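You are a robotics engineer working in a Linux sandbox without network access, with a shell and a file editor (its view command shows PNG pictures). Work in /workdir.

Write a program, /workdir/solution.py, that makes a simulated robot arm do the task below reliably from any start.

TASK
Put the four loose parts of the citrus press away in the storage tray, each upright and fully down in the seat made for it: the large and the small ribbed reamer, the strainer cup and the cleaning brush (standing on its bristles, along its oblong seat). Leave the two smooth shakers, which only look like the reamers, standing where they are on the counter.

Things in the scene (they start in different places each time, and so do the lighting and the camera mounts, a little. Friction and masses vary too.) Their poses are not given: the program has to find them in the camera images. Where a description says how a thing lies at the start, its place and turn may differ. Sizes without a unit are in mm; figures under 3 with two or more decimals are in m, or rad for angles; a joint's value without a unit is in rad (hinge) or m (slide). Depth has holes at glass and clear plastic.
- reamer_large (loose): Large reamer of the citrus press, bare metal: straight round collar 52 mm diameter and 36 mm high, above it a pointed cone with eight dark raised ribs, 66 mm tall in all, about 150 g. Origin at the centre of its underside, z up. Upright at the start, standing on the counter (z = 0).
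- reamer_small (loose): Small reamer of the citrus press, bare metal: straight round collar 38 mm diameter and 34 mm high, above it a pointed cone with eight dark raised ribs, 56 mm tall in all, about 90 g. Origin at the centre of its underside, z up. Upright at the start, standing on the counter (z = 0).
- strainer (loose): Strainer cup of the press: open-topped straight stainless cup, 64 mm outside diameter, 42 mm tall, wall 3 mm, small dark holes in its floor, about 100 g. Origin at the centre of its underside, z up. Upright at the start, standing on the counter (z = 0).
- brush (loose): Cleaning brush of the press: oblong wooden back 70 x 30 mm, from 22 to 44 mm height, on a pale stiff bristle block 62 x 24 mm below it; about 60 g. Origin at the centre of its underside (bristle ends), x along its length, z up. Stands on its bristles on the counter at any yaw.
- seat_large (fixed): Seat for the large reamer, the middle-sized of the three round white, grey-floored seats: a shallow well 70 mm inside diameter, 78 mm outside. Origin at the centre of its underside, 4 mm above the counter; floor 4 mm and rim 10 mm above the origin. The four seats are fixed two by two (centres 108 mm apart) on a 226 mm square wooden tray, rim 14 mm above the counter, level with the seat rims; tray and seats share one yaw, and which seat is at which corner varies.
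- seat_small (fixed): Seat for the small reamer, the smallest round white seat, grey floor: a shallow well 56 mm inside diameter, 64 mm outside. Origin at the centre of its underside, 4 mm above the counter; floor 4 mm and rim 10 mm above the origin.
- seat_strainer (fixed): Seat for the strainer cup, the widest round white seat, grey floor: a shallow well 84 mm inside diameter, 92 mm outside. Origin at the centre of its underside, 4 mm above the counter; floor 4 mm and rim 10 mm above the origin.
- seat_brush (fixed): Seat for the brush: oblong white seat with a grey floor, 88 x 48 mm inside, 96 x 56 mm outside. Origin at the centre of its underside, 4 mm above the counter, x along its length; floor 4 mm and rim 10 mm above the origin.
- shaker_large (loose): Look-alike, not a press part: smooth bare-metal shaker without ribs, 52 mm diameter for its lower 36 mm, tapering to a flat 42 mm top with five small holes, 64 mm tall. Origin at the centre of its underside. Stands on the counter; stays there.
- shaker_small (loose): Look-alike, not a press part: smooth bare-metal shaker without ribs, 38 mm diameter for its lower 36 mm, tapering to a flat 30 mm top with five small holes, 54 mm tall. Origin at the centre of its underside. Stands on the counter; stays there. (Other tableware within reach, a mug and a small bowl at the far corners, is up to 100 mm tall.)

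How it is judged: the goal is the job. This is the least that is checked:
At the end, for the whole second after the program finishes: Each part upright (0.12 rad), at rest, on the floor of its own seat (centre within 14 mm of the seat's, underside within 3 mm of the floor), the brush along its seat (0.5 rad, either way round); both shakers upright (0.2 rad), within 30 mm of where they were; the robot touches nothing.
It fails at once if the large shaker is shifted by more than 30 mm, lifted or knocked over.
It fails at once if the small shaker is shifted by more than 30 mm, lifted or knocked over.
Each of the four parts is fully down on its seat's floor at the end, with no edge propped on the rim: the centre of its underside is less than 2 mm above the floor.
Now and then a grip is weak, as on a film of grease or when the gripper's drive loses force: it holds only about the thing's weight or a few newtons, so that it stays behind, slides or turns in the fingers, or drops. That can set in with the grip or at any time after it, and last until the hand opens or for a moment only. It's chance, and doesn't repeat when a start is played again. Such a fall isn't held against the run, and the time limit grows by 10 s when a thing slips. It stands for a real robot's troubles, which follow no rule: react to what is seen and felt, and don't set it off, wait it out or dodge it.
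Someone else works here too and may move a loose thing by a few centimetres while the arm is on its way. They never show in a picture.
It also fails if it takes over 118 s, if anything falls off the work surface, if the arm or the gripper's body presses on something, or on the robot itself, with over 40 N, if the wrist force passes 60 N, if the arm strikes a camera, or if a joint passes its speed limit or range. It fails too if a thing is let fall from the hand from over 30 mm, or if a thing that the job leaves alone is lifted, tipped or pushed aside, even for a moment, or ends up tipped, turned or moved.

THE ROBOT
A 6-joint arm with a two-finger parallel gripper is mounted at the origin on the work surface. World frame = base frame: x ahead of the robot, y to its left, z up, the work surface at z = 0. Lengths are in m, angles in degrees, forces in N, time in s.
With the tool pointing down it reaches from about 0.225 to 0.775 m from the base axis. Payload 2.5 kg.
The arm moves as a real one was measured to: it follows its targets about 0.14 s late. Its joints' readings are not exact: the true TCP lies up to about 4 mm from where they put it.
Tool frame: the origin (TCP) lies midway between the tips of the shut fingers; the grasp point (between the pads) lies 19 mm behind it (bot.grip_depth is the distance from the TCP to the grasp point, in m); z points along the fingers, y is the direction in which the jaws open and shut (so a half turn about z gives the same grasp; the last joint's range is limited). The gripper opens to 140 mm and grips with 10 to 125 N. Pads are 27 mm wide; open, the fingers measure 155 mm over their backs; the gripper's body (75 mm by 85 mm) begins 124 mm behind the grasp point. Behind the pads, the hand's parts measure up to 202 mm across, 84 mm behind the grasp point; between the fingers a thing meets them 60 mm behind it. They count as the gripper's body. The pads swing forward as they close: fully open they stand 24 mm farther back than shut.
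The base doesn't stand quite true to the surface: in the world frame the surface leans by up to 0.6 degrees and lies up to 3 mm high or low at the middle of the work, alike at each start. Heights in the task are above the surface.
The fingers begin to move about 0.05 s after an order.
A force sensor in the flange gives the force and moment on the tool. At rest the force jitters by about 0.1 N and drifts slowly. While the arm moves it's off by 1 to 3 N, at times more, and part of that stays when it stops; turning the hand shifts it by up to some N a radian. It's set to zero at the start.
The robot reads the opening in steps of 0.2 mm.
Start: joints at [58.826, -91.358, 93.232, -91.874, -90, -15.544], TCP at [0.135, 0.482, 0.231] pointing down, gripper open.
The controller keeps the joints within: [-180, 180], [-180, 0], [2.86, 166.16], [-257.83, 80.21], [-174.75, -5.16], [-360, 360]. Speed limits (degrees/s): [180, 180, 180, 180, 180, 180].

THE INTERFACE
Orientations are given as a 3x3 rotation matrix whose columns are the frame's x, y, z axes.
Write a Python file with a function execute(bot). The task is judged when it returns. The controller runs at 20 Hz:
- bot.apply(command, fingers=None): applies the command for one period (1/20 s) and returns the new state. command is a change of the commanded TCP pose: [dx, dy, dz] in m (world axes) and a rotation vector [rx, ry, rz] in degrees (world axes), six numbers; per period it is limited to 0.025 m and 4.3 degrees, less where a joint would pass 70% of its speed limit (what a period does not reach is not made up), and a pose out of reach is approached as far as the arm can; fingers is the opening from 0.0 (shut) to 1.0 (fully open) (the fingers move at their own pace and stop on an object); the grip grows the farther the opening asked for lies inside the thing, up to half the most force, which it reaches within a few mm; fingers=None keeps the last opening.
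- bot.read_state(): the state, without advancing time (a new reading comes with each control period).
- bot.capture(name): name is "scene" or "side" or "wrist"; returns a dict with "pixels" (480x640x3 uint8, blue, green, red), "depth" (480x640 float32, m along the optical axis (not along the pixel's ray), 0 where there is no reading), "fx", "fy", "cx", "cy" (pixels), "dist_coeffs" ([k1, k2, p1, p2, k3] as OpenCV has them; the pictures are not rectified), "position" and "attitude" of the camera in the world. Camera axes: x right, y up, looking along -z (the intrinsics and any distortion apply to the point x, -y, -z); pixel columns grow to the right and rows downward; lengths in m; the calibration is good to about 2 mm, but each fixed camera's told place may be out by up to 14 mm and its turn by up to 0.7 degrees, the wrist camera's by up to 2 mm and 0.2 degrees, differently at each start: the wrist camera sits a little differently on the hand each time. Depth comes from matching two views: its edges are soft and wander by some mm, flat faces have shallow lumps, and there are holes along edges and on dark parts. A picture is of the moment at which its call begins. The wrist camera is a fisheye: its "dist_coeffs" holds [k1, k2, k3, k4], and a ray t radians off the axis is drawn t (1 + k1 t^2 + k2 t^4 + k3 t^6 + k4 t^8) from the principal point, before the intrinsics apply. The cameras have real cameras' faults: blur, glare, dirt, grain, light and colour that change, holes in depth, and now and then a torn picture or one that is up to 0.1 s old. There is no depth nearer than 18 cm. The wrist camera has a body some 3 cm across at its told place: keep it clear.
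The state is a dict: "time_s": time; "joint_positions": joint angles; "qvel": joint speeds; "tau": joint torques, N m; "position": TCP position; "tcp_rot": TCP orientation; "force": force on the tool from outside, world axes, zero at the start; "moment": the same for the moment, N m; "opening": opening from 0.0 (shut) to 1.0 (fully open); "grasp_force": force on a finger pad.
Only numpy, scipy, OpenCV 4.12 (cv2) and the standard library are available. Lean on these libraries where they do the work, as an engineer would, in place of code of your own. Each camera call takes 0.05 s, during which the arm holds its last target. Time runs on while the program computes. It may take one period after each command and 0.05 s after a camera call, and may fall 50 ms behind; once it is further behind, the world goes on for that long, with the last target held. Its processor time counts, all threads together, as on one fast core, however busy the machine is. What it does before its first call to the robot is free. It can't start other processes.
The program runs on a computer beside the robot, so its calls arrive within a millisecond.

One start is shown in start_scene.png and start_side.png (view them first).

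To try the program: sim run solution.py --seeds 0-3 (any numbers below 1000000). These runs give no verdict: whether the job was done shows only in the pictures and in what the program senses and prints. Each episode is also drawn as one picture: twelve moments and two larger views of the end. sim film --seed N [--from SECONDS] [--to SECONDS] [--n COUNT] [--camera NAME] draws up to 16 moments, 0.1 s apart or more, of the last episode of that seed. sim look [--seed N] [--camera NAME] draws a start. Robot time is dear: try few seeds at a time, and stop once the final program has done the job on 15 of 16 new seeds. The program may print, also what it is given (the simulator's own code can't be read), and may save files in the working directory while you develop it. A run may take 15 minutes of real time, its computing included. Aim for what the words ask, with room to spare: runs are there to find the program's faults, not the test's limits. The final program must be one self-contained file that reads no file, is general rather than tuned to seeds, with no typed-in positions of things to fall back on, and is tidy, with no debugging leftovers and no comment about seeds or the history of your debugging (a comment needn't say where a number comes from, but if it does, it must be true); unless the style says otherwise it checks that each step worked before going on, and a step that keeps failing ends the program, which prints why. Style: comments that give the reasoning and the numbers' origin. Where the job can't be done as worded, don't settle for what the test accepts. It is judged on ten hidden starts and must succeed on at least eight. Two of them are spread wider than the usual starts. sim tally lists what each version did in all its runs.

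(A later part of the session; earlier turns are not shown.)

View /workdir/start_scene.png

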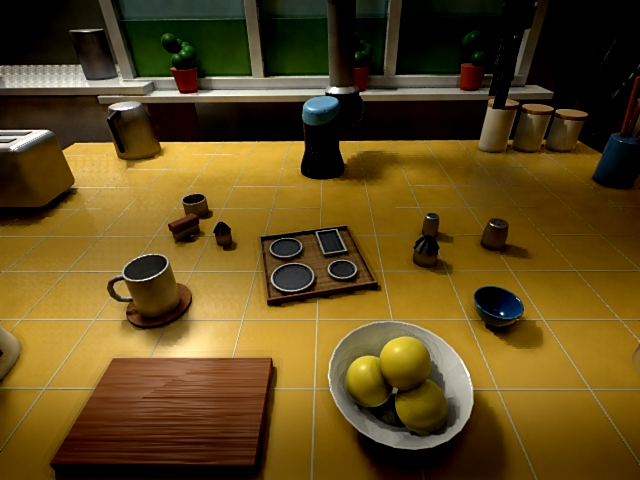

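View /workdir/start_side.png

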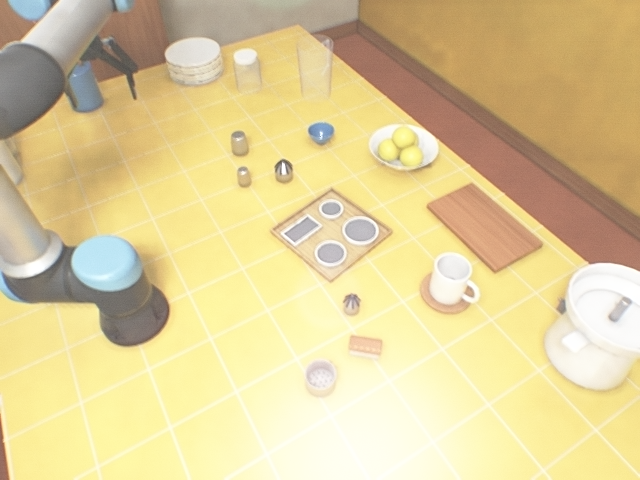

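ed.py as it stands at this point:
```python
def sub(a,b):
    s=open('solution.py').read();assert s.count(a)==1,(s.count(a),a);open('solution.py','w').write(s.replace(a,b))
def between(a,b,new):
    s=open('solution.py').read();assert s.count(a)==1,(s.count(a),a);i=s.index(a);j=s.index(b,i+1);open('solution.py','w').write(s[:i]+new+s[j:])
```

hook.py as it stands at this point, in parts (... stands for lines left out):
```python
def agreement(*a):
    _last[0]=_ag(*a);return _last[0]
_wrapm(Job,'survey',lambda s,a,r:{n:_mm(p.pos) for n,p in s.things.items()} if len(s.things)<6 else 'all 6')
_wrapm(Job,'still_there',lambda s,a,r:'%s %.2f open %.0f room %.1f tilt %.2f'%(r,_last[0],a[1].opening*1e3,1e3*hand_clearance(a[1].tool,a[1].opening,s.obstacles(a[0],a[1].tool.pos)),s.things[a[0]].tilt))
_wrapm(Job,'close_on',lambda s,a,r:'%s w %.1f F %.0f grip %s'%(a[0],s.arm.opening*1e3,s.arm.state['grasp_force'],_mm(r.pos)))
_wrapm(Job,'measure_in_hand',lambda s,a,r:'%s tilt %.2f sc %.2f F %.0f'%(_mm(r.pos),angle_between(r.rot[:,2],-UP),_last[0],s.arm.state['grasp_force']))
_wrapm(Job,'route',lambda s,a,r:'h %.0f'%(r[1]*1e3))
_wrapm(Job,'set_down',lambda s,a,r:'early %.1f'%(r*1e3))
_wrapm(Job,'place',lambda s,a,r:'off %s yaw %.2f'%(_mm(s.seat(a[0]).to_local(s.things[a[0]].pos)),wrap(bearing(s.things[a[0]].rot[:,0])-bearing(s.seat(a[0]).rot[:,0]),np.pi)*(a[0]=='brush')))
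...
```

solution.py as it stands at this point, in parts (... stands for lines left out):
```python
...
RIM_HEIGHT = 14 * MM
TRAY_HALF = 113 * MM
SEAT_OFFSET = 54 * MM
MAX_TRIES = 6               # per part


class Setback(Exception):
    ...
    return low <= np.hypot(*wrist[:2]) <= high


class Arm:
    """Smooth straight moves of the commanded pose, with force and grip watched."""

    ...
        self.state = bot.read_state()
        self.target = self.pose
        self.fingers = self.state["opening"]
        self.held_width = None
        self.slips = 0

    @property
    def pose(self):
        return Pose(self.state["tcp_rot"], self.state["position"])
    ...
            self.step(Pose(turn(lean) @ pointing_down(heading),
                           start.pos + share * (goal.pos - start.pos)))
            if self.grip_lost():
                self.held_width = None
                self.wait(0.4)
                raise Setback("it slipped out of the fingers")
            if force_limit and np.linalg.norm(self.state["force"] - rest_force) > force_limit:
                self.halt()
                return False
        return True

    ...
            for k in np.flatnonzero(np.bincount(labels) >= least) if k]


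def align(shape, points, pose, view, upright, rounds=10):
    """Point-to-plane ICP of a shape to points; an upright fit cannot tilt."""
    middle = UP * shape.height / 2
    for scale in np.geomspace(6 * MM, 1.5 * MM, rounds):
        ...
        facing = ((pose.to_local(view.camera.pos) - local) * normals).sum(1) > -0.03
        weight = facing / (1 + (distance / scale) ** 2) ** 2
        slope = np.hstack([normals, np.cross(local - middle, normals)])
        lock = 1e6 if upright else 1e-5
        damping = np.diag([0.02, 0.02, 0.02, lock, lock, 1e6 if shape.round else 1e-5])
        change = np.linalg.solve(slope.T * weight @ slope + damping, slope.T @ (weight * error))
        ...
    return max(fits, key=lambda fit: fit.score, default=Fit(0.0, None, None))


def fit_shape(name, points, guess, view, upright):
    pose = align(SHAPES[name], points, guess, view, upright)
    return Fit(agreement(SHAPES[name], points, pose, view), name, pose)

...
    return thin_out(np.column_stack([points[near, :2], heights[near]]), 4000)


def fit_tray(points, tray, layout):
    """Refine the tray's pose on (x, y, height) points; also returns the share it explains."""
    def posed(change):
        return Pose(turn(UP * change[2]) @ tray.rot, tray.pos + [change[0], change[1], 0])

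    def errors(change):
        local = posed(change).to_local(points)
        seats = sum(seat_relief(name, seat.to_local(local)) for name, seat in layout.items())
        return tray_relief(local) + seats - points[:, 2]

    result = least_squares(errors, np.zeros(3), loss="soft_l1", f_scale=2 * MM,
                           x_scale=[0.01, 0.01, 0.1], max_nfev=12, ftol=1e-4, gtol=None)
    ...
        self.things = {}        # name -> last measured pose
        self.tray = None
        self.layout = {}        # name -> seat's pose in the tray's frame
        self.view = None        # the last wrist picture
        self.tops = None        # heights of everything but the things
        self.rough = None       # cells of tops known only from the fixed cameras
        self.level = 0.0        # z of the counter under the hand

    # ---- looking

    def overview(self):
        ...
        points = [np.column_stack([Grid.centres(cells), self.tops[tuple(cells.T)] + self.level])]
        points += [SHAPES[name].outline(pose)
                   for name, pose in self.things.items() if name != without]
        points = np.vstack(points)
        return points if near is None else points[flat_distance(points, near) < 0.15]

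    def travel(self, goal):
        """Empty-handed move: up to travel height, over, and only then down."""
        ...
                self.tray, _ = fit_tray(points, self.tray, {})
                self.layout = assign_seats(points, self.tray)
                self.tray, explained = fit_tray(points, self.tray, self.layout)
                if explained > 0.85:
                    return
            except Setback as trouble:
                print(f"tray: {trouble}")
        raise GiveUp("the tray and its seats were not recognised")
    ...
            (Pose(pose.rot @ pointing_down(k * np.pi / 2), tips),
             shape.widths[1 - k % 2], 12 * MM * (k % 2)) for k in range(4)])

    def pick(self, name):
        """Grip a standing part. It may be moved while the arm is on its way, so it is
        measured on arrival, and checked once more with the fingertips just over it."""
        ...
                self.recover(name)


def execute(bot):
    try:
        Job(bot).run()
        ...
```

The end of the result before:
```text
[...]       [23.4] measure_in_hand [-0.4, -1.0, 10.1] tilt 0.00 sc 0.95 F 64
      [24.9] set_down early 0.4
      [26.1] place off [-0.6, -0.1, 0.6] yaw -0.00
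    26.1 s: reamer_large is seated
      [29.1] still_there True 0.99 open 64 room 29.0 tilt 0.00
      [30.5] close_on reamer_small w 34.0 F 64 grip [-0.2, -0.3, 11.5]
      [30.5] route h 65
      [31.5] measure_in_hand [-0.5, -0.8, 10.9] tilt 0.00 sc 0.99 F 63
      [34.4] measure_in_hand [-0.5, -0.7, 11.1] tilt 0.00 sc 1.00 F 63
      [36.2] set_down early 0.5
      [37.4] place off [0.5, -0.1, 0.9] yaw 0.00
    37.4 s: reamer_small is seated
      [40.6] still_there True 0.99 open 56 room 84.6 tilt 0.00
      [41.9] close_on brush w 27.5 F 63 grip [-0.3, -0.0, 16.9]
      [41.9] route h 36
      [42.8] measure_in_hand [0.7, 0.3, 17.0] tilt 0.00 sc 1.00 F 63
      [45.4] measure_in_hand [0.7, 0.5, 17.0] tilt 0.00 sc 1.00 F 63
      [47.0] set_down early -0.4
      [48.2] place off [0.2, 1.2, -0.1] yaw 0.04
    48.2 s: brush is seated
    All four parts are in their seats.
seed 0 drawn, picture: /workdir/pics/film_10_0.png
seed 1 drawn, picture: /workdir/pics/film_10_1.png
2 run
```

```bash
cd /workdir; wc -l solution.py; ls -la logs; cat > lg.py <<'E'
import pickle,sys,numpy as np,glob,cv2
def load(tag):
    L=pickle.load(open(glob.glob('logs/*%s.pkl'%tag)[0],'rb'))
    for n,c,s in L['shots']:
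        if c['pixels'].ndim<3:c['pixels']=cv2.imdecode(c['pixels'],1);c['depth']=cv2.imdecode(c['depth'],-1).astype('f4')/1e4
    return L
def trace(L,a,b):
    for s in L['st']:
        if a<=s['time_s']<=b:print('%.2f'%s['time_s'],(s['position']*1e3).round(1),s['force'].round(1),'w %.1f F %.1f cmd %.0f'%(s['opening']*140,s['grasp_force'],s['cmd']*140))
def sheet(L,a=0,b=999,cols=5):
    T=[]
    for n,c,s in L['shots']:
        t=s['time_s'] if s else 998
        if a<=t<=b:
            im=cv2.normalize(c['pixels'],None,0,255,cv2.NORM_MINMAX);d=cv2.applyColorMap(np.clip((c['depth']-.16)/.25*255,0,255).astype('u1'),cv2.COLORMAP_TURBO);d[c['depth']==0]=0
            im=cv2.resize(np.vstack([im,d]),None,fx=.6,fy=.6);cv2.putText(im,'%.1f'%t,(5,20),0,.7,(255,255,255),2);T.append(im)
    while len(T)%cols:T.append(T[0]*0)
    cv2.imwrite('a.png',np.vstack([np.hstack(T[i:i+cols]) for i in range(0,len(T),cols)]))
E
python3 -c "
from lg import *
L=load('476');trace(L,8.6,9.5);print();trace(L,14,15.2);print();trace(L,24.4,25.3);sheet(L,7,27);print(max((np.linalg.norm(s['force']),s['time_s']) for s in L['st']))"
```

View /workdir/a.png

View /workdir/pics/film_10_0.png

```text
1121 solution.py
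total 124868
drwxr-xr-x 2 agent agent     4096 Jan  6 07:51 .
drwxr-xr-x 5 agent agent     4096 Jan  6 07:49 ..
-rw-r--r-- 1 agent agent 60747395 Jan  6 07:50 1799221769_476.pkl
-rw-r--r-- 1 agent agent 67108864 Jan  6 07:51 1799221769_640.pkl
8.64 [ 365.7 -387.2   45.7] [-6.1  2.2  0.3] w 89.9 F 0.0 cmd 90
8.69 [ 365.7 -387.1   41.2] [-5.9  2.2 -0.1] w 89.9 F 0.0 cmd 90
8.74 [ 365.7 -387.1   36.8] [-5.3  2.1  0.1] w 89.9 F 0.0 cmd 90
8.79 [ 365.7 -387.2   32.3] [-5.4  2.7  0.2] w 89.9 F 0.0 cmd 90
8.84 [ 365.7 -387.1   28. ] [-5.4  1.8  0.6] w 89.9 F 0.0 cmd 90
8.89 [ 365.7 -387.1   24.3] [-5.8  1.9 -0.2] w 89.9 F 0.0 cmd 90
8.94 [ 365.6 -387.    21.3] [-6.   2.2 -0.5] w 89.9 F 0.0 cmd 90
8.99 [ 365.7 -387.1   19.1] [-5.5  2.6 -0.4] w 89.9 F 0.0 cmd 90
9.04 [ 365.6 -387.    17.6] [-5.4  2.2 -0.5] w 89.9 F 0.0 cmd 90
9.09 [ 365.6 -387.    16.9] [-5.4  2.  -0.1] w 89.9 F 0.0 cmd 56
9.14 [ 365.6 -387.    16.5] [-5.3  2.2  0.3] w 80.0 F 0.0 cmd 56
9.19 [ 365.7 -387.1   16.4] [-5.3  2.   0.5] w 67.7 F 0.1 cmd 56
9.24 [ 366.  -387.6   17. ] [-5.8  4.1  9.7] w 62.1 F 63.9 cmd 56
9.29 [ 366.  -387.6   16.9] [-6.2  4.2 10. ] w 62.1 F 63.9 cmd 56
9.34 [ 366.  -387.6   17. ] [-5.7  3.   8.3] w 62.1 F 63.8 cmd 56
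9.39 [ 365.9 -387.4   17.1] [-5.6  2.2 -1. ] w 62.1 F 63.1 cmd 56
9.44 [ 365.6 -387.    17.9] [-5.8  2.3 -1.9] w 62.1 F 63.1 cmd 56
9.49 [ 365.5 -386.9   20.1] [-5.5  2.7 -2.6] w 62.1 F 63.1 cmd 56

14.04 [449.9 113.9  33.8] [-5.4  2.3 -0.3] w 62.1 F 63.1 cmd 56
14.09 [449.9 113.9  33.1] [-5.7  2.5 -0.3] w 62.1 F 63.1 cmd 56
14.14 [449.9 113.9  32.3] [-5.9  2.5 -0.5] w 62.1 F 63.1 cmd 56
14.19 [449.9 113.9  31.5] [-5.1  2.4 -0. ] w 62.1 F 63.1 cmd 56
14.24 [449.9 113.9  30.6] [-5.4  2.8 -0.4] w 62.1 F 63.1 cmd 56
14.29 [449.9 113.9  29.6] [-5.7  3.  -0.3] w 62.1 F 63.1 cmd 56
14.34 [449.9 113.9  28.7] [-6.1  2.4 -0.4] w 62.1 F 63.1 cmd 56
14.39 [449.9 113.9  27.8] [-5.8  2.2 -0.8] w 62.1 F 63.1 cmd 56
14.44 [449.9 113.9  26.8] [-6.2  2.5 -1.6] w 62.1 F 63.1 cmd 56
14.49 [449.9 113.9  25.9] [-5.7  2.6 -0.5] w 62.1 F 63.1 cmd 56
14.54 [449.9 113.9  25. ] [-5.5  2.8 -0.6] w 62.1 F 63.1 cmd 56
14.59 [449.9 113.9  24. ] [-5.4  2.8 -0.9] w 62.1 F 63.1 cmd 56
14.64 [449.9 113.9  23.1] [-5.7  2.9 -0.3] w 62.1 F 63.1 cmd 56
14.69 [450.4 113.9  22.7] [-10.9   1.2  22.6] w 62.1 F 64.9 cmd 56
14.74 [451.1 113.9  22.5] [-13.5   1.1  33.8] w 62.1 F 65.8 cmd 56
14.79 [451.2 113.9  22.7] [-8.9  1.6 18.4] w 62.1 F 64.5 cmd 78
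14.84 [450.6 113.9  22.4] [-5.7  2.8  0.3] w 72.0 F 0.0 cmd 78
14.89 [450.4 113.9  22.4] [-5.5  2.7 -0.2] w 77.8 F 0.0 cmd 78
14.94 [450.4 113.9  22.5] [-5.9  2.9  0.1] w 78.2 F 0.0 cmd 78
14.99 [450.4 113.9  22.6] [-5.6  2.9  0.2] w 78.2 F 0.0 cmd 78
15.04 [450.4 113.9  22.6] [-5.5  2.6 -0.1] w 78.2 F 0.0 cmd 78
15.09 [450.3 113.9  23.2] [-5.6  2.  -0.2] w 78.2 F 0.0 cmd 78
15.14 [450.2 113.9  25. ] [-5.6  1.9 -0.9] w 78.2 F 0.0 cmd 78
15.19 [450.1 113.9  28.5] [-5.7  2.2 -2.2] w 78.2 F 0.0 cmd 78

24.42 [488.   12.   31.2] [-4.3  0.5 -1. ] w 48.2 F 63.9 cmd 44
24.47 [488.   12.   30.3] [-4.5  0.1 -0.9] w 48.2 F 63.9 cmd 44
24.52 [488.   12.   29.4] [-3.8  0.7 -1.4] w 48.2 F 63.9 cmd 44
24.57 [488.   12.   28.4] [-4.3  0.2 -1. ] w 48.2 F 63.9 cmd 44
24.62 [488.   12.   27.5] [-4.1  0.3 -1.2] w 48.2 F 63.9 cmd 44
24.67 [488.   12.   26.6] [-4.1  0.5 -0.8] w 48.2 F 63.9 cmd 44
24.72 [488.   12.   25.6] [-4.2  0.9 -0.8] w 48.2 F 63.9 cmd 44
24.77 [488.   12.   24.7] [-3.8  0.2 -1. ] w 48.2 F 63.9 cmd 44
24.82 [488.3  11.9  24.1] [-8.5  2.  20.1] w 48.2 F 65.7 cmd 44
24.87 [488.9  11.8  24. ] [-10.5   2.1  29.9] w 48.2 F 66.6 cmd 44
24.92 [489.   11.8  24.1] [-6.3  1.1 15.6] w 48.2 F 65.3 cmd 64
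24.97 [488.4  11.9  23.8] [-4.2  0.3 -0.3] w 58.2 F 0.0 cmd 64
25.02 [488.3  12.   23.9] [-3.9 -0.   0.2] w 64.0 F 0.0 cmd 64
25.07 [488.3  12.   24. ] [-3.9 -0.1  0.1] w 64.3 F 0.0 cmd 64
25.12 [488.3  11.9  24. ] [-4.   0.1  0.3] w 64.3 F 0.0 cmd 64
25.17 [488.3  12.   24.1] [-4.   0.2  0.1] w 64.3 F 0.0 cmd 64
25.22 [488.2  12.   24.6] [-3.9  0.7 -0.6] w 64.3 F 0.0 cmd 64
25.27 [488.   12.   26.4] [-3.8  0.1 -0.8] w 64.3 F 0.0 cmd 64
(np.float64(42.24404907626805), 46.9667)
```

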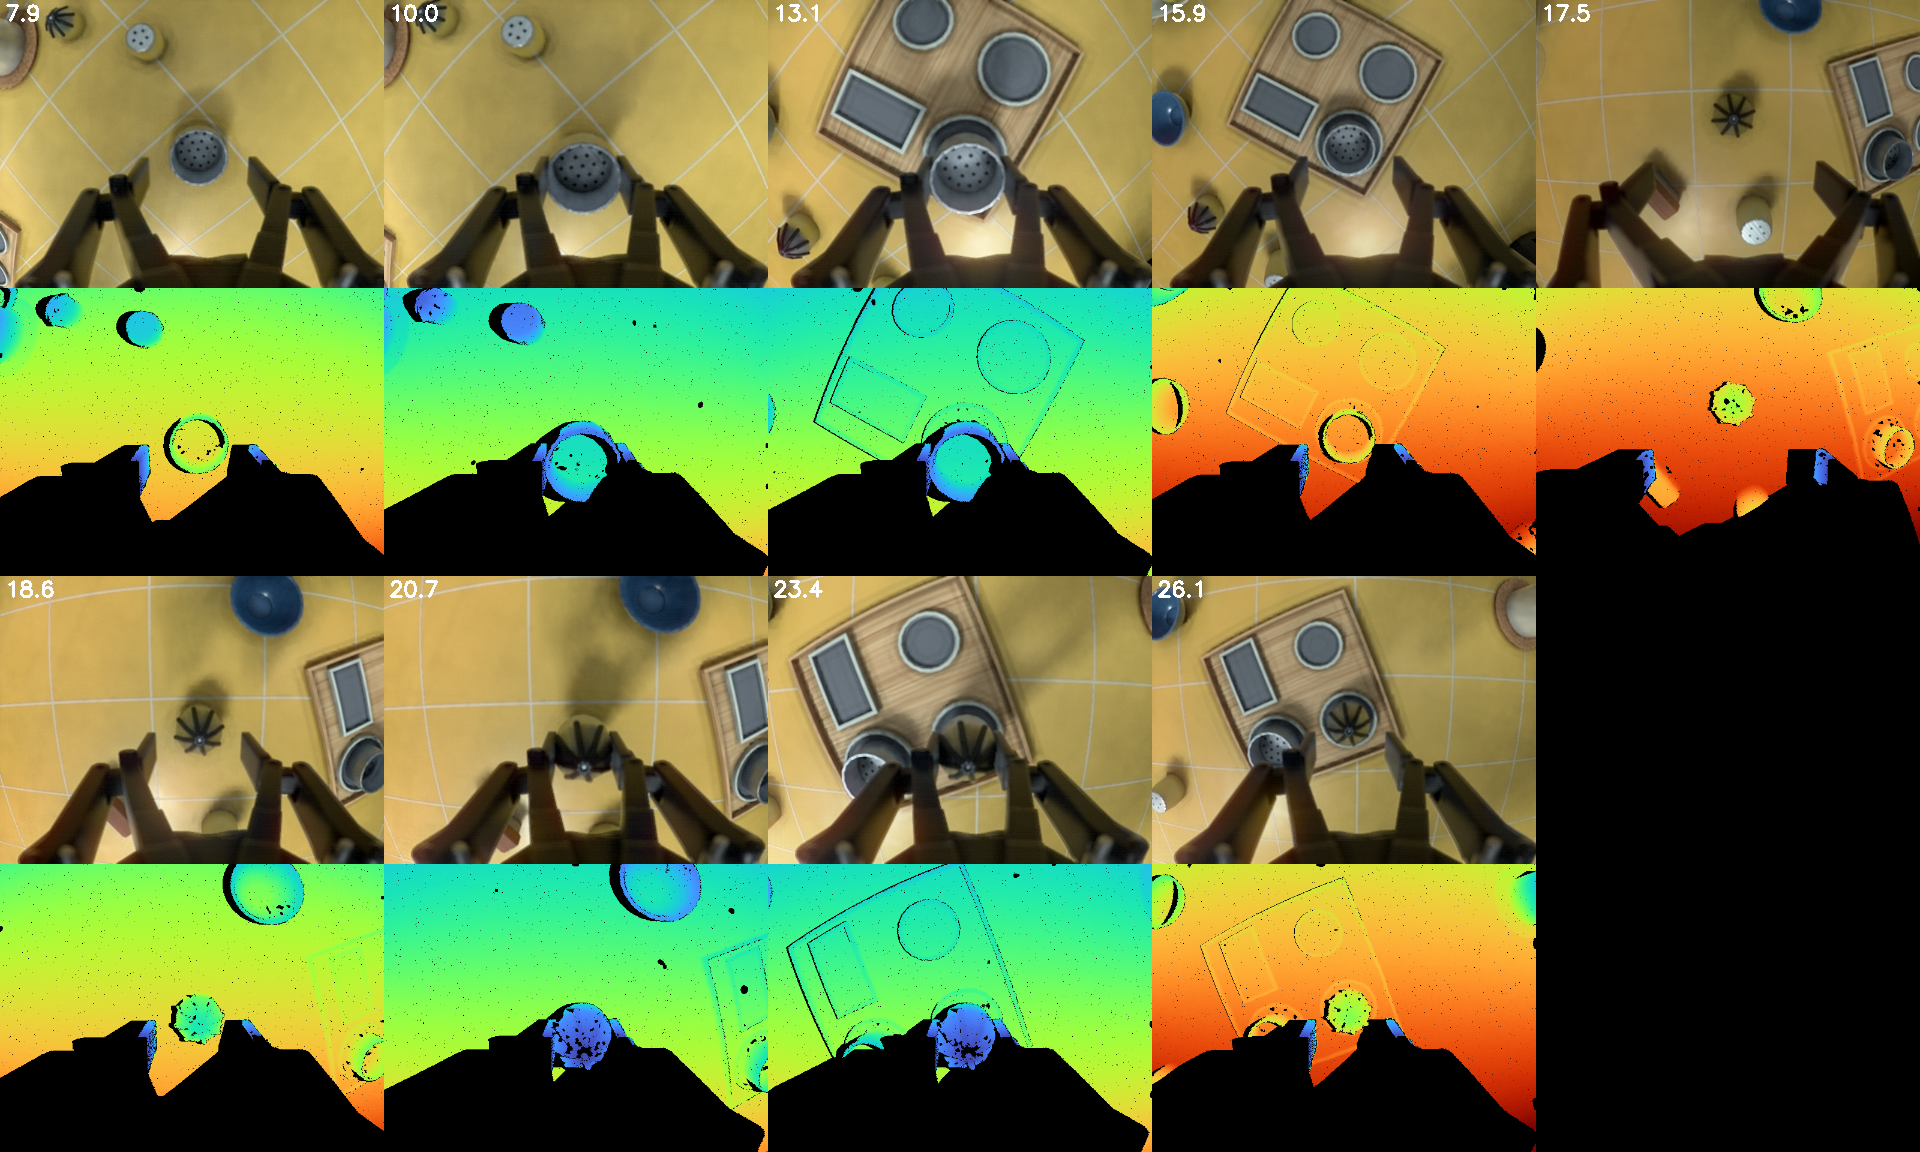

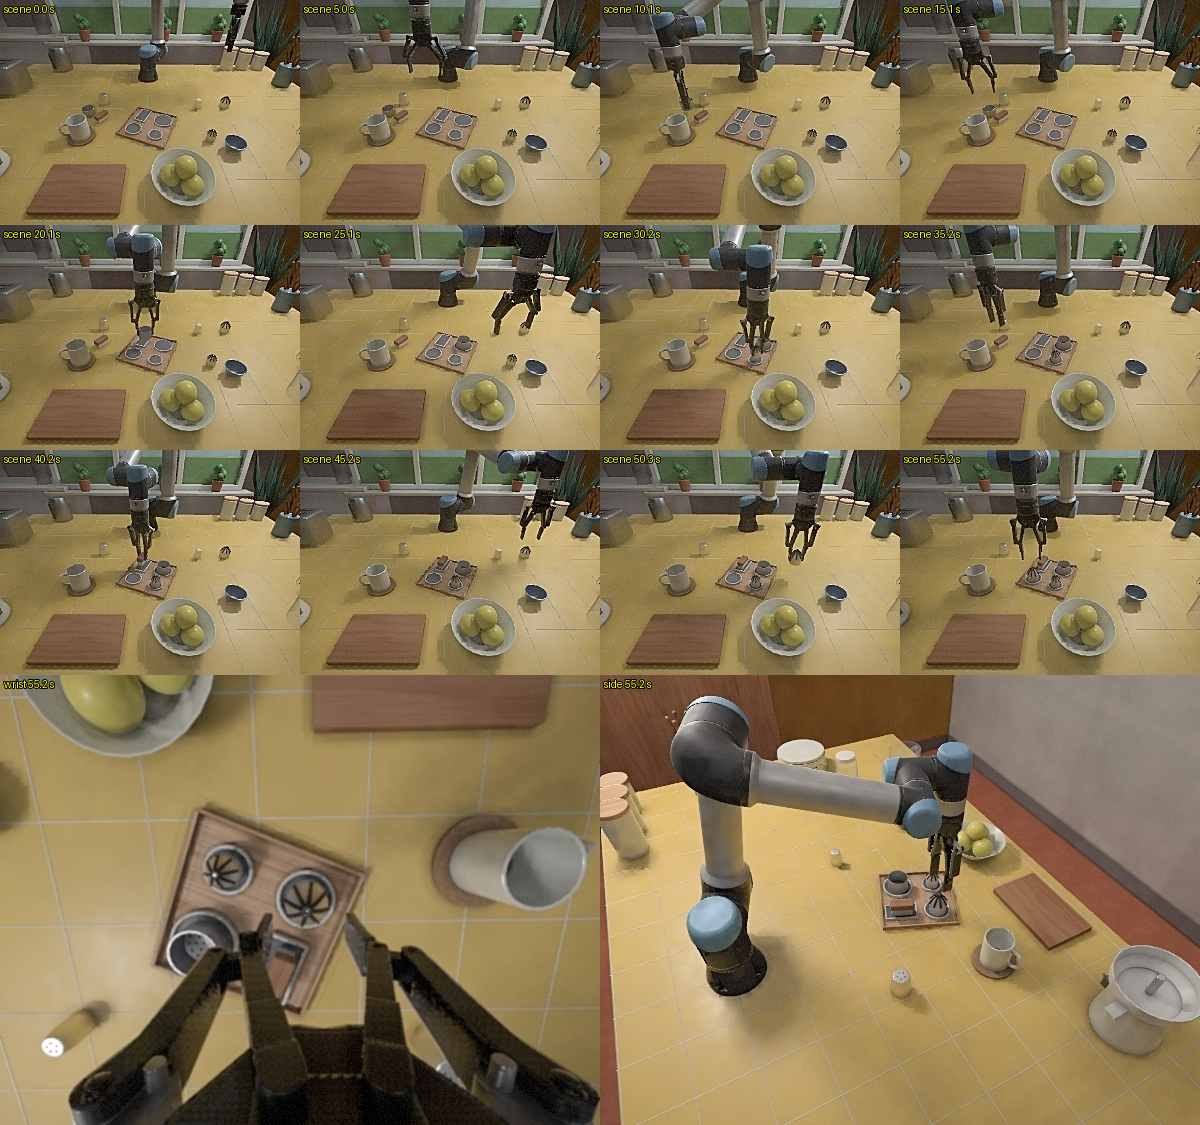

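```bash
cd /workdir; rm logs/*; cat > e2.py <<'E'
from ed import *
sub('''MAX_TRIES = 6               # per part
''','''LYING = 0.6                 # tilt beyond which a part is stood up before it is put away
MAX_TRIES = 6               # per part
''')
sub("        self.slips = 0\n","")
sub('''                self.held_width = None
                self.wait(0.4)
                raise Setback("it slipped out of the fingers")
''','''                self.wait(0.4)
                # A reamer that has slid down may be caught again by its cone.
                self.held_width = self.opening if self.state["grasp_force"] > 5 else None
                raise Setback("it slipped in the fingers")
''')
sub('''        self.level = 0.0        # z of the counter under the hand
''','''        self.level = 0.0        # z of the counter under the hand
        self.grip = None        # the held part's pose in the tool's frame
''')
sub('''        points = np.vstack(points)
        return points if near is None else points[flat_distance(points, near) < 0.15]
''','''        points = np.vstack(points + [self.rims + UP * self.level])
        return points if near is None else points[flat_distance(points, near) < 0.25]
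''')
sub('''        self.view = None  ''','''        self.rims = None        # (x, y, height) of points on the tray's and the seats' rims
        self.view = None  ''')
sub('''                if explained > 0.85:
''','''                if explained > 0.85:
                    self.rims = tray_rims(self.tray, self.layout)
''')
sub('''def fit_tray(''','''def full_relief(local, layout):
    return tray_relief(local) + sum(seat_relief(name, seat.to_local(local))
                                    for name, seat in layout.items())


def tray_rims(tray, layout):
    steps = np.arange(-TRAY_HALF, TRAY_HALF + MM, 3 * MM)
    local = np.stack(np.meshgrid(steps, steps, 0), -1).reshape(-1, 3)
    return tray.to_world(local[full_relief(local, layout) > 11 * MM]) + UP * RIM_HEIGHT


def fit_tray(''')
sub('''        local = posed(change).to_local(points)
        seats = sum(seat_relief(name, seat.to_local(local)) for name, seat in layout.items())
        return tray_relief(local) + seats - points[:, 2]
''','''        return full_relief(posed(change).to_local(points), layout) - points[:, 2]
''')
between("    def pick(self","def execute",'''    def leaning_grasp(self, name):
        """Grasp for rolling a fallen part upright about the jaws' axis, the hand leaning
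        one way to take it and the other way to put it down. An upside-down part is rolled
        onto its side first. Returns the grasp and the part's attitude after the roll."""
        shape, pose = SHAPES[name], self.things[name]
        axis, roll = pose.rot[:, 2], pose.tilt
        if roll > 2.2:
            roll -= np.pi / 2
        pivots = [np.cross(axis, UP) / max(np.sin(pose.tilt), 1e-9)]
        if pose.tilt > 2.9:  # flat on its top, it can be rolled any way
            pivots = [direction(angle) for angle in np.radians(np.arange(0, 360, 20))]
        outline, options, rolled = shape.outline(pose), [], {}
        for pivot in pivots:
            width = shape.widths[0]
            if not shape.round:  # the pads have to meet the brush's ends or its sides
                side = np.argmax(abs(pivot @ pose.rot[:, :2]))
                pivot, width = pose.rot[:, side] * np.sign(pivot @ pose.rot[:, side]), shape.widths[side]
            for share in (0.5, 0.4, 0.6, 0.3):
                z = turn(-pivot * roll * share) @ -UP
                z -= pivot * (z @ pivot)
                z /= np.linalg.norm(z)
                x = np.cross(pivot, z)
                tips = pose.to_world(UP * shape.grip_level) + z * 6 * MM
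                # The pads' low corners stay 6 mm over the counter before and after the roll.
                for up in (UP, turn(-pivot * roll) @ UP):
                    corner = tips @ up - 13.5 * MM * abs(x @ up)
                    tips = tips + up * max(0, (outline @ up).min() + 6 * MM - corner)
                for sign in (1, -1):
                    rot = np.column_stack([sign * x, sign * pivot, z])
                    rolled[rot.tobytes()] = turn(pivot * roll) @ pose.rot
                    for lift in (0, 5 * MM):
                        options.append((Pose(rot, tips + UP * lift), width,
                                        40 * MM * abs(share - 0.5) + 2 * lift))
        grasp = self.best_grasp(name, options)
        return grasp, rolled[grasp.tool.rot.tobytes()]

    def inspect(self, name, heading):
        """Measure a part from 35 mm short of it with the hand wide open, so that the
        fingers hide none of it."""
        before = self.things[name]
        spot = before.pos - 35 * MM * direction(heading)
        spot = np.clip(np.hypot(*spot[:2]), *REACH) * direction(bearing(spot))
        self.arm.set_opening(STROKE)
        self.travel(Pose(pointing_down(heading), spot + UP * (self.level + TRAVEL_HEIGHT)))
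        if name not in self.look(name) and name not in self.look(name):
            raise Setback("it is no longer where it was")

    def pick(self, name):
        """Grip a standing part. It may be moved while the arm is on its way, so it is
        measured on arrival, and checked once more with the fingertips just over it."""
        for _ in range(4):
            before = self.things[name]
            self.inspect(name, self.arm.angles(self.axial_grasp(name).tool)[0])
            if self.things[name].tilt > LYING:
                raise Setback("it has fallen over")
            if (flat_distance(self.things[name].pos, before.pos) < 20 * MM
                    and self.take(name, self.axial_grasp(name))):
                return
        raise Setback("it would not keep still")

    def take(self, name, grasp):
        """Approach along the fingers and grip. False if the last look spoke against it."""
        arm, back = self.arm, -grasp.tool.rot[:, 2]
        arm.set_opening(grasp.opening)
        self.travel(grasp.tool.moved(back * (TRAVEL_HEIGHT - 10 * MM)))
        # From 68 mm the tips still clear a shaker that has been put beside the part.
        arm.move(grasp.tool.moved(back * 68 * MM), 0.2)
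        shift = self.last_look(name, grasp)
        if shift is None:
            return False
        arm.move(arm.target.moved(shift), 0.05)
        if not arm.move(grasp.tool.moved(shift), 0.09, force_limit=8):
            raise Setback("the fingers met something on the way down")
        arm.wait(0.1)
        # 14 mm inside the part gives the full force and shows at once if it is lost.
        arm.set_opening(grasp.width - 14 * MM, wait=True)
        # Under load the opening reads 2 to 4 mm less than the part's width.
        if not -7 * MM < arm.opening - grasp.width < 2 * MM:
            raise Setback("the fingers did not close on its full width")
        arm.held_width = arm.opening
        self.grip = arm.pose.inverse().compose(self.things[name])
        return True

    def last_look(self, name, grasp):
        """The small shift that the grasp still needs, or None if the part has moved or the
        fingers' way is blocked. They hide some of the part now, so its pose is only
        tested and touched up, not found anew."""
        shape, before = SHAPES[name], self.things[name]
        middle = UP * shape.grip_level
        for _ in range(2):
            view = self.capture()
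            points = view.raised()
            points = points[flat_distance(points, before.pos) < 0.12].astype(float)
            own = shape.tree.query(before.to_local(points), distance_upper_bound=12 * MM)[0] < 1
            # A few stray points are soft edges; a thing in the way gives hundreds.
            intruding = (hand_gaps(grasp.tool, grasp.opening, points[~own]) == 0).sum()
            if own.sum() < 100 or intruding > 40:
                continue
            fit = fit_shape(name, thin_out(points[own], 300), before, view, True)
            shift = fit.pose.to_world(middle) - before.to_world(middle)
            if fit.score > GOOD_FIT and np.linalg.norm(shift) < 7 * MM:
                self.things[name] = fit.pose
                return shift
        return None

    def measure_in_hand(self, name):
        """Update the part's pose in the tool's frame: it may have slid or turned."""
        arm, shape = self.arm, SHAPES[name]
        for _ in range(3):
            view = self.capture()
            guess = arm.pose.compose(self.grip)
            points = view.raised()
            points = points[np.linalg.norm(points - arm.pose.pos, axis=1) < 0.08]
            local = abs(arm.pose.to_local(points))
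            points = points[(local[:, 1] < arm.opening / 2 + 5 * MM) & (local[:, 0] < 0.05)]
            if len(points) < 100:
                continue
            points = thin_out(points.astype(float), 300)
            fit = fit_shape(name, points, guess, view, True)
            if fit.score < 0.88:
                free = best_fit(fit_shape(name, points, guess.moved(-UP * drop), view, False)
                                for drop in (0, 12 * MM, 24 * MM))
                if free.score > fit.score + 0.05:
                    fit = free
            if fit.score > GOOD_FIT - 0.1:
                self.grip = squared_by_pads(shape, arm.pose.inverse().compose(fit.pose))
                return
        if arm.state["grasp_force"] < 20:
            raise Setback("it is neither seen nor felt in the hand")

    # ---- carrying and putting down

    def route(self, name, start, goal):
        """A turning point and the underside's height for a carry. Going around things
        is preferred to going over them: a part that drops then falls little, and onto
        nothing."""
        shape = SHAPES[name]
        points = self.obstacles(name)
        tops = Grid.tops(points, points[:, 2] - self.level)
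        # The part and the pads pass 15 mm over a thing or 10 mm beside it; the linkage is
        # 25 mm wider but starts some 50 mm above the underside.
        reach = max(shape.radius, self.arm.opening / 2 + 12 * MM) + 10 * MM
        needed = np.maximum(cv2.dilate(tops, Grid.disc(reach)),
                            cv2.dilate(tops, Grid.disc(reach + 25 * MM)) - 50 * MM) + 15 * MM
        from_shakers = np.ones(Grid.SHAPE, np.uint8)
        for other in self.things.keys() - SEATS.keys():
            from_shakers[Grid.index(self.things[other].pos)] = 0
        from_shakers = cv2.distanceTransform(from_shakers, cv2.DIST_L2, 3) * Grid.CELL

        start, goal = start[:2], goal[:2]
        vias = (start + goal) / 2 + np.mgrid[-12:13, -12:13].reshape(2, -1).T * 0.025
        share = np.linspace(0, 1, 40)[:, None, None]
        paths = np.concatenate([start + share * (vias - start), vias + share * (goal - vias)])
        cells = Grid.index(paths)
        heights = np.maximum(needed[cells].max(0), CARRY_HEIGHT)
        stride = np.linalg.norm(np.diff(paths, axis=0), axis=2)
        exposure = (stride * np.clip(1 - from_shakers[cells][1:] / 0.14, 0, 1)).sum(0)
        # 20 mm more height is worth a detour of 100 mm, and so is keeping off the shakers.
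        cost = stride.sum(0) + 5 * heights + 6 * exposure
        radii = np.linalg.norm(paths, axis=2)
        cost[(radii.min(0) < min(0.28, radii[0, 0], radii[-1, 0]) - MM)
             | (radii.max(0) > max(0.72, radii[0, 0], radii[-1, 0]) + MM)] += 10
        best = cost.argmin()
        return vias[best], float(heights[best])

    def at_height(self, name, tool, height):
        """The tool pose, raised or lowered to put the held part's lowest point at height."""
        lowest = SHAPES[name].outline(tool.compose(self.grip))[:, 2].min()
        return tool.moved(UP * (self.level + height - lowest))

    def carry(self, name, plan):
        """Lift the part, check how it is held, and bring it over the tool pose that
        plan() gives for that grip."""
        arm, goal = self.arm, plan()
        via, height = self.route(name, arm.target.pos, goal.pos)
        if max(angle_between(tool.rot[:, 2], -UP) for tool in (arm.target, goal)) > 0.3:
            height = max(height, 0.1)  # a leaning hand sweeps wider than the route allows for
        arm.move(self.at_height(name, arm.target, height), 0.15)
        self.measure_in_hand(name)
        start, goal = self.at_height(name, arm.target, height), self.at_height(name, plan(), height)
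        stops = [start] if start.pos[2] > arm.target.pos[2] + 4 * MM else []
        legs = np.array([flat_distance(start.pos, via), flat_distance(via, goal.pos)])
        if legs.sum() > flat_distance(start.pos, goal.pos) + 1.5 * MM:
            first, last = arm.angles(start), arm.angles(goal)
            heading, *lean = first + (last - first) * legs[0] / legs.sum()
            stops.append(Pose(turn(lean) @ pointing_down(heading),
                              np.r_[via, max(start.pos[2], goal.pos[2])]))
        for stop in stops + [goal]:
            # Slow enough that a part that drops out has a fair chance to stay on its feet.
            if not arm.move(stop, 0.2, force_limit=15):
                raise Setback("it struck something on the way")
        self.measure_in_hand(name)

    def over_seat(self, name):
        """Tool pose that has the part upright on its seat, with room to open the hand."""
        seat, part = self.seat(name), self.arm.target.compose(self.grip)
        if angle_between(self.grip.rot[:, 2], -UP) > LYING:
            raise Setback("it has turned too far in the fingers")
        upright = turn(swing(part.rot[:, 2], UP)) @ part.rot
        if SHAPES[name].round:
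            spins = np.radians(np.arange(-180, 180, 15))
        else:
            spins = bearing(seat.rot[:, 0]) - bearing(upright[:, 0]) + np.array([0, np.pi])
        obstacles = self.obstacles(name, seat.pos)
        obstacles = obstacles[obstacles[:, 2] > self.level + RIM_HEIGHT + 6 * MM]
        now = self.arm.angles(self.arm.target)[0]

        def merit(tool):
            heading = self.arm.angles(tool)[0]
            room = hand_clearance(tool, self.arm.opening + RELEASE, obstacles)
            return (min(room, 12 * MM) - 4 * MM * abs(heading - now)
                    - 2 * MM * abs(heading - bearing(tool.pos)) - (not reachable(tool)))

        return max((Pose(turn(UP * spin) @ upright, seat.pos).compose(self.grip.inverse())
                    for spin in spins), key=merit)

    def free_spot(self, name, attitude):
        """The nearest tool pose that has the part on open counter in the given attitude."""
        arm, shape = self.arm, SHAPES[name]
        obstacles = self.obstacles(name)
        here = arm.target.compose(self.grip).pos
        spots = here[:2] + np.mgrid[-8:9, -8:9].reshape(2, -1).T * 0.03
        radii = np.linalg.norm(spots, axis=1)
        # 50 mm around the part leaves room to grip it again from any side.
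        spots = spots[(cKDTree(obstacles[:, :2]).query(spots)[0] > shape.radius + 50 * MM)
                      & (radii > 0.3) & (radii < 0.68) & (spots[:, 0] > 0.1)]
        options = [(spot, spin) for spot in spots for spin in np.radians(np.arange(-180, 180, 45))]
        options.sort(key=lambda option: flat_distance(option[0], here) + 0.1 * abs(option[1]))
        for spot, spin in options:
            tool = Pose(turn(UP * spin) @ attitude, np.r_[spot, 0]).compose(self.grip.inverse())
            tool = self.at_height(name, tool, 0)
            if reachable(tool) and hand_clearance(tool, arm.opening + RELEASE, obstacles) > 15 * MM:
                return tool
        raise GiveUp(f"there is no free spot to put {name} down")

    def set_down(self, goal):
        """Lower the part to goal by feel; returns how much too early it touched.

        Contact is stiff: touching at 20 mm/s peaks near 35 N. That speed covers the 24 mm
        by which the part could have slid unseen, and a creep covers the last 2 mm.
        5 N is above the sensor's 1 to 3 N error in motion.
        """
        arm = self.arm
        if arm.target.pos[2] > goal.pos[2] + 28 * MM:
            arm.move(goal.moved(UP * 24 * MM), 0.12)
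            arm.wait(0.15)
        if arm.move(goal.moved(UP * 2 * MM), 0.02, force_limit=5):
            arm.move(goal.moved(-UP * 5 * MM), 0.007, force_limit=5)
        return arm.pose.pos[2] - goal.pos[2]

    def let_go(self):
        arm = self.arm
        arm.held_width = None
        arm.set_opening(arm.opening + RELEASE, wait=True)
        arm.move(arm.target.moved(-arm.target.rot[:, 2] * 0.09), 0.25)

    def place(self, name):
        arm = self.arm
        for last_try in (False, True):
            # Seat and part now come from one picture, so the camera's and the joints'
            # errors cancel between them.
            tray, explained = fit_tray(tray_points(self.view, self.tray), self.tray, self.layout)
            if explained > 0.8:
                self.tray = tray
            goal = self.over_seat(name)
            above = goal.moved(UP * max(arm.target.pos[2] - goal.pos[2], 15 * MM))
            arm.move(above, 0.1)
            # The rim stands 6 mm over the floor: touching 3.5 mm early may mean the rim.
            if self.set_down(goal) < 3.5 * MM or last_try:
                break
            arm.move(arm.target.moved(UP * 20 * MM), 0.1)
            self.measure_in_hand(name)
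        self.things[name] = arm.pose.compose(self.grip)
        self.let_go()
        self.inspect(name, arm.angles(arm.target)[0])

    def put_aside(self, name, attitude):
        """Put the held part on the counter in the given attitude."""
        goal = self.free_spot(name, attitude)
        self.carry(name, lambda: goal)
        self.set_down(self.at_height(name, goal, 0))
        self.things[name] = self.arm.pose.compose(self.grip)
        self.let_go()

    def recover(self, name):
        """After a setback, get the hand empty and clear without letting anything fall."""
        arm = self.arm
        for _ in range(3):
            if arm.held_width is None:
                break
            try:
                self.put_aside(name, arm.target.compose(self.grip).rot)
            except Setback as trouble:
                self.report(name, trouble)
        if arm.held_width is not None:
            raise GiveUp(f"{name} cannot be put down")
        if arm.opening < SHAPES[name].widths.max() and self.grip is not None:
            self.things[name] = arm.pose.compose(self.grip)  # it fell about here
        if arm.target.pos[2] < self.level + 0.1:
            self.let_go()

    # ---- the whole job

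    def report(self, name, news):
        print(f"{self.arm.state['time_s']:5.1f} s  {name}: {news}")

    def stand_up(self, name):
        grasp, attitude = self.leaning_grasp(name)
        if not self.take(name, grasp):
            raise Setback("it would not lie still")
        self.put_aside(name, attitude)
        self.find_again(name)

    def put_away(self, name):
        self.grip = None
        for _ in range(2):  # upside down takes two rolls
            if self.things[name].tilt > LYING:
                self.report(name, "it lies on its side or its top; turning it")
                self.stand_up(name)
        self.pick(name)
        self.carry(name, lambda: self.over_seat(name))
        self.place(name)
        if not self.is_seated(name, self.things[name]):
            raise Setback("it is not properly in its seat")

    def run(self):
        self.survey()
        tries = dict.fromkeys(SEATS, 0)
        todo, doubtful = set(SEATS), set()
        while todo:
            # The nearest part, but one that has failed twice waits for the others,
            # which may be what is in its way.
            name = min(todo, key=lambda name: (
                tries[name] // 2, name not in doubtful,
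                flat_distance(self.things[name].pos, self.arm.pose.pos) if name in self.things else 0))
            if tries[name] == MAX_TRIES:
                raise GiveUp(f"{name} is not seated after {MAX_TRIES} tries")
            if self.arm.time_left < 8:
                raise GiveUp(f"no time is left for {', '.join(sorted(todo))}")
            try:
                if name in doubtful:
                    self.find_again(name)
                    doubtful.discard(name)
                if not self.is_seated(name, self.things[name]):
                    self.put_away(name)
                todo.discard(name)
                self.report(name, "seated")
            except Setback as trouble:
                self.report(name, trouble)
                tries[name] += 1
                doubtful.add(name)
                self.recover(name)


''')
sub('''LYING = 0.6 ''','''RELEASE = 20 * MM           # the jaws open this much wider to let go
LYING = 0.6 ''')
sub('''class Arm:''','''def squared_by_pads(shape, grip):
    """A part's measured pose in the tool's frame, less the turn that flat pads rule out."""
    jaws = grip.rot[1]  # the jaws' axis in the part's frame
    flush = jaws * [1, 1, 0]
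    if not shape.round:
        flush[np.argmin(abs(flush[:2]))] = 0
    middle = UP * shape.grip_level
    rot = turn(swing(flush, jaws))
    return grip.compose(Pose(rot, middle - rot @ middle))


class Arm:''')
sub('''def align(shape, points, pose, view, upright, rounds=10):
    """Point-to-plane ICP of a shape to points; an upright fit cannot tilt."""''','''def align(shape, points, pose, view, keep_axis, rounds=10):
    """Point-to-plane ICP of a shape to points, if asked without tilting its axis."""''')
sub("1e6 if upright else","1e6 if keep_axis else")
sub('''guess, view, upright):
    pose = align(SHAPES[name], points, guess, view, upright)''','''guess, view, keep_axis):
    pose = align(SHAPES[name], points, guess, view, keep_axis)''')
E
python3 e2.py; python3 - <<'E'
s=open('/workdir/hook.py').read()
i=s.index("_wrapm(Job,'still_there'");j=s.index("_wrapm(Job,'route'")
s=s[:i]+'''_wrapm(Job,'last_look',lambda s,a,r:'%s %s %.2f open %.0f room %.1f tilt %.2f'%(a[0],r if r is None else _mm(r),_last[0],a[1].opening*1e3,1e3*hand_clearance(a[1].tool,a[1].opening,s.obstacles(a[0],a[1].tool.pos)),s.things[a[0]].tilt))
_wrapm(Job,'measure_in_hand',lambda s,a,r:'%s tilt %.2f sc %.2f w %.1f F %.0f'%(_mm(s.grip.pos),angle_between(s.grip.rot[:,2],-UP),_last[0],s.arm.opening*1e3,s.arm.state['grasp_force']))
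_wrapm(Job,'find_again',lambda s,a,r:'%s tilt %.2f'%(_mm(s.things[a[0]].pos),s.things[a[0]].tilt))
'''+s[j:]
s=s.replace("        _pk.dump(","""        _LOG['shots']=[(n,dict(c,pixels=cv2.imencode('.jpg',c['pixels'])[1],depth=cv2.imencode('.png',(c['depth']*1e4).clip(0,65535).round().astype('u2'))[1]),s) for n,c,s in _LOG['shots']]
        _pk.dump(""")
open('/workdir/hook.py','w').write(s)
E
cat solution.py hook.py > dev.py; sim run dev.py --seeds 0,2,3,4 2>&1
```

```text
seed 0: ran (56.11 s, 0.86 s of it while the program computed)
  peaks (forces smoothed over 0.04 s; joint_speed as a share of its limit): {'wrist_N': 11.28, 'joint_speed': 0.43}
  printed:
    log 1799222018_982
      [5.7] survey all 6
      [8.2] last_look strainer [-1.1, -0.0, 0.1] 1.00 open 90 room 21.2 tilt 0.00
      [9.7] route h 59
      [10.6] measure_in_hand [-0.2, 1.3, 10.6] tilt 0.00 sc 1.00 w 61.9 F 14
      [13.4] measure_in_hand [-0.1, 1.2, 10.6] tilt 0.00 sc 1.00 w 61.9 F 14
      [16.4] set_down early -4.0
      [18.2] place off [1.1, -0.8, -0.3] yaw 0.00
     18.2 s  strainer: seated
      [21.3] last_look reamer_small [0.1, -0.8, 0.2] 1.00 open 64 room 25.5 tilt 0.00
      [22.8] route h 36
      [23.5] measure_in_hand [-0.3, 1.3, 11.7] tilt 0.00 sc 1.00 w 34.0 F 63
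      [25.2] measure_in_hand [-0.1, 1.2, 12.0] tilt 0.00 sc 1.00 w 34.0 F 63
      [27.2] set_down early 0.4
      [28.9] place off [0.6, 0.1, 0.5] yaw 0.00
     28.9 s  reamer_small: seated
      [32.6] last_look brush [-2.4, 1.0, 0.1] 0.90 open 56 room 64.8 tilt 0.00
      [34.1] route h 36
      [35.0] measure_in_hand [0.0, 1.1, 17.1] tilt 0.00 sc 0.96 w 27.5 F 62
      [36.6] measure_in_hand [0.4, -0.1, 17.2] tilt 0.01 sc 1.00 w 27.5 F 62
      [38.9] set_down early -0.4
      [40.6] place off [1.2, 1.8, -0.2] yaw 0.00
     40.6 s  brush: seated
      [43.7] last_look reamer_large [-0.6, -1.0, 0.4] 0.96 open 78 room 79.1 tilt 0.00
      [45.2] route h 82
      [46.2] measure_in_hand [-0.1, 1.0, 11.2] tilt 0.00 sc 0.93 w 48.4 F 57
      [50.0] measure_in_hand [-0.0, 1.0, 11.3] tilt 0.00 sc 0.91 w 48.4 F 57
      [52.7] set_down early -0.3
      [54.5] place off [1.1, -0.5, -0.0] yaw -0.00
     54.5 s  reamer_large: seated
    All four parts are in their seats.
seed 2: ran (52.23 s, 0.47 s of it while the program computed)
  peaks (forces smoothed over 0.04 s; joint_speed as a share of its limit): {'wrist_N': 15.08, 'joint_speed': 0.3}; upsets: ['reamer_large was moved 19 mm at 39.8 s']
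  printed:
    log 1799222018_848
      [5.5] survey all 6
      [7.8] last_look strainer [-0.5, -0.2, -0.1] 1.00 open 90 room 45.7 tilt 0.00
      [9.2] route h 36
      [10.0] measure_in_hand [0.1, 1.2, 10.8] tilt 0.00 sc 1.00 w 61.7 F 63
      [12.3] measure_in_hand [0.1, 1.3, 10.8] tilt 0.00 sc 1.00 w 61.7 F 63
      [14.7] set_down early -1.0
      [16.5] place off [0.7, -0.6, 0.1] yaw -0.00
     16.5 s  strainer: seated
      [18.9] last_look reamer_small [-0.1, -0.2, 0.1] 1.00 open 64 room 88.9 tilt 0.00
      [20.4] route h 36
      [21.1] measure_in_hand [-0.2, 0.9, 11.3] tilt 0.00 sc 0.99 w 34.2 F 63
      [22.6] measure_in_hand [-0.1, 0.7, 11.7] tilt 0.00 sc 0.99 w 34.2 F 63
      [24.8] set_down early 0.7
      [26.5] place off [0.1, -0.5, 0.8] yaw 0.00
     26.5 s  reamer_small: seated
      [29.5] last_look brush [0.5, 0.8, -0.1] 0.98 open 56 room 21.2 tilt 0.00
      [30.9] route h 36
      [31.6] measure_in_hand [0.5, 1.8, 16.8] tilt 0.00 sc 1.00 w 27.5 F 63
      [34.8] measure_in_hand [0.1, 1.5, 16.6] tilt 0.00 sc 1.00 w 27.5 F 63
      [36.8] set_down early -0.0
      [38.5] place off [0.5, -0.8, -0.1] yaw 0.06
     38.5 s  brush: seated
      [41.6] last_look reamer_large [-0.2, -0.8, 0.3] 0.96 open 78 room 57.9 tilt 0.00
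      [43.0] route h 36
      [43.8] measure_in_hand [-0.0, 0.7, 11.1] tilt 0.00 sc 0.97 w 48.4 F 63
      [46.9] measure_in_hand [-0.1, 0.6, 11.1] tilt 0.00 sc 0.96 w 48.4 F 63
      [48.9] set_down early 0.6
      [50.6] place off [0.1, -0.5, 0.3] yaw 0.00
     50.6 s  reamer_large: seated
    All four parts are in their seats.
seed 3: ran (71.62 s, 1.32 s of it while the program computed)
  peaks (forces smoothed over 0.04 s; joint_speed as a share of its limit): {'wrist_N': 19.39, 'joint_speed': 0.42}; upsets: ['reamer_large was moved 25 mm at 5.0 s']
  printed:
    log 1799222018_332
      [6.9] survey all 6
      [8.8] last_look reamer_small [-0.5, -0.5, 0.6] 0.97 open 64 room 94.3 tilt 0.00
      [10.3] route h 36
      [11.0] measure_in_hand [-0.1, 0.2, 12.0] tilt 0.00 sc 1.00 w 34.0 F 62
      [13.2] measure_in_hand [-0.1, 0.5, 12.1] tilt 0.00 sc 1.00 w 34.0 F 62
      [15.3] set_down early 0.8
      [17.0] place off [0.8, 0.4, 0.6] yaw -0.00
     17.0 s  reamer_small: seated
      [19.4] last_look reamer_large [-0.2, -0.0, -0.4] 0.92 open 78 room 53.2 tilt 0.00
      [20.9] route h 36
      [21.6] measure_in_hand [-0.4, 0.6, 9.8] tilt 0.00 sc 0.97 w 48.2 F 64
      [23.3] measure_in_hand [-0.4, 0.2, 10.1] tilt 0.00 sc 0.96 w 48.2 F 64
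      [25.5] set_down early 0.4
      [27.3] place off [0.4, 0.0, 0.1] yaw 0.00
     27.3 s  reamer_large: seated
      [29.6] last_look brush [-0.2, -0.7, -0.0] 0.99 open 56 room 57.8 tilt 0.00
      [31.0] route h 36
      [32.0] measure_in_hand [-0.3, 0.1, 17.0] tilt 0.00 sc 0.00 w 27.5 F 62
     33.8 s  brush: it struck something on the way
      [33.8] route h 36
      [34.2] measure_in_hand [-0.4, 0.0, 16.9] tilt 0.00 sc 1.00 w 27.5 F 62
      [35.9] measure_in_hand [-0.4, -0.2, 16.9] tilt 0.01 sc 1.00 w 27.5 F 62
      [38.0] set_down early -0.4
      [40.0] find_again [375.2, -245.7, 7.4] tilt 0.00
      [42.1] last_look brush [0.7, -1.0, -0.1] 0.95 open 56 room 63.8 tilt 0.00
      [43.5] route h 62
      [44.6] measure_in_hand [-0.4, -2.0, 17.0] tilt 0.00 sc 1.00 w 27.5 F 61
      [46.6] measure_in_hand [-0.2, -6.5, 17.1] tilt 0.00 sc 0.98 w 27.5 F 61
      [49.2] set_down early -0.4
      [50.9] place off [-0.5, -6.8, -0.3] yaw -0.02
     50.9 s  brush: seated
      [53.9] last_look strainer [-0.1, -1.1, -0.2] 0.95 open 90 room 75.6 tilt 0.00
      [55.4] route h 36
     56.3 s  strainer: it is neither seen nor felt in the hand
      [56.3] route h 36
     56.8 s  strainer: it slipped in the fingers
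      [58.8] find_again [312.2, 362.4, 5.3] tilt 0.00
      [60.9] last_look strainer [0.5, -0.5, -0.1] 0.97 open 90 room 78.0 tilt 0.00
      [62.4] route h 36
      [63.1] measure_in_hand [0.0, 0.9, 10.7] tilt 0.00 sc 1.00 w 60.4 F 63
      [65.9] measure_in_hand [0.0, 0.8, 10.8] tilt 0.00 sc 1.00 w 60.4 F 63
      [68.1] set_down early -1.0
      [69.9] place off [-0.4, 0.8, -0.2] yaw -0.00
     69.9 s  strainer: seated
    All four parts are in their seats.
seed 4: ran (56.74 s, 0.74 s of it while the program computed)
  peaks (forces smoothed over 0.04 s; joint_speed as a share of its limit): {'wrist_N': 12.47, 'joint_speed': 0.43}
  printed:
    log 1799222018_12
      [5.7] survey all 6
      [8.4] last_look brush [-0.6, -0.4, -0.1] 0.98 open 56 room 57.7 tilt 0.00
      [9.8] route h 36
      [10.8] measure_in_hand [0.1, 0.2, 17.1] tilt 0.00 sc 1.00 w 27.7 F 62
      [13.9] measure_in_hand [0.2, -0.7, 17.1] tilt 0.00 sc 0.99 w 27.7 F 62
      [16.2] set_down early -0.2
      [17.9] place off [-3.1, 0.1, 43.9] yaw 0.03
     17.9 s  brush: it is not properly in its seat
      [18.9] find_again [595.4, 33.9, 12.1] tilt 0.00
     18.9 s  brush: seated
      [21.3] last_look reamer_large [-0.2, -0.4, 0.1] 0.97 open 78 room 78.3 tilt 0.00
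      [22.8] route h 36
      [23.5] measure_in_hand [0.1, 0.3, 9.8] tilt 0.00 sc 0.97 w 48.6 F 62
      [25.6] measure_in_hand [0.1, 0.4, 10.5] tilt 0.00 sc 0.94 w 48.6 F 62
      [27.8] set_down early 0.4
      [29.5] place off [0.3, -0.3, 0.3] yaw -0.00
     29.5 s  reamer_large: seated
      [32.1] last_look strainer [0.3, -0.7, -0.2] 0.97 open 90 room 22.4 tilt 0.00
      [33.6] route h 68
      [34.5] measure_in_hand [-0.3, 1.2, 10.6] tilt 0.00 sc 1.00 w 60.2 F 65
      [37.2] measure_in_hand [-0.3, 1.2, 10.5] tilt 0.00 sc 1.00 w 60.2 F 65
      [39.9] set_down early -1.0
      [41.6] place off [0.1, -1.0, -0.3] yaw -0.00
     41.6 s  strainer: seated
     41.6 s  reamer_small: there is no room for the fingers
      [42.7] find_again [513.1, 416.8, 3.1] tilt 0.15
      [45.4] last_look reamer_small [0.3, -0.8, -0.1] 1.00 open 64 room 93.5 tilt 0.00
      [46.9] route h 68
      [47.8] measure_in_hand [-0.2, 0.6, 11.8] tilt 0.00 sc 0.99 w 34.2 F 64
      [51.1] measure_in_hand [-0.3, 0.7, 17.6] tilt 0.00 sc 0.99 w 33.5 F 68
      [53.5] set_down early 0.8
      [55.2] place off [0.6, 0.2, 0.7] yaw -0.00
     55.2 s  reamer_small: seated
    All four parts are in their seats.
seed 0 drawn, picture: /workdir/pics/film_14_0.png
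seed 2 drawn, picture: /workdir/pics/film_14_2.png
seed 3 drawn, picture: /workdir/pics/film_14_3.png
seed 4 drawn, picture: /workdir/pics/film_14_4.png
4 run
```

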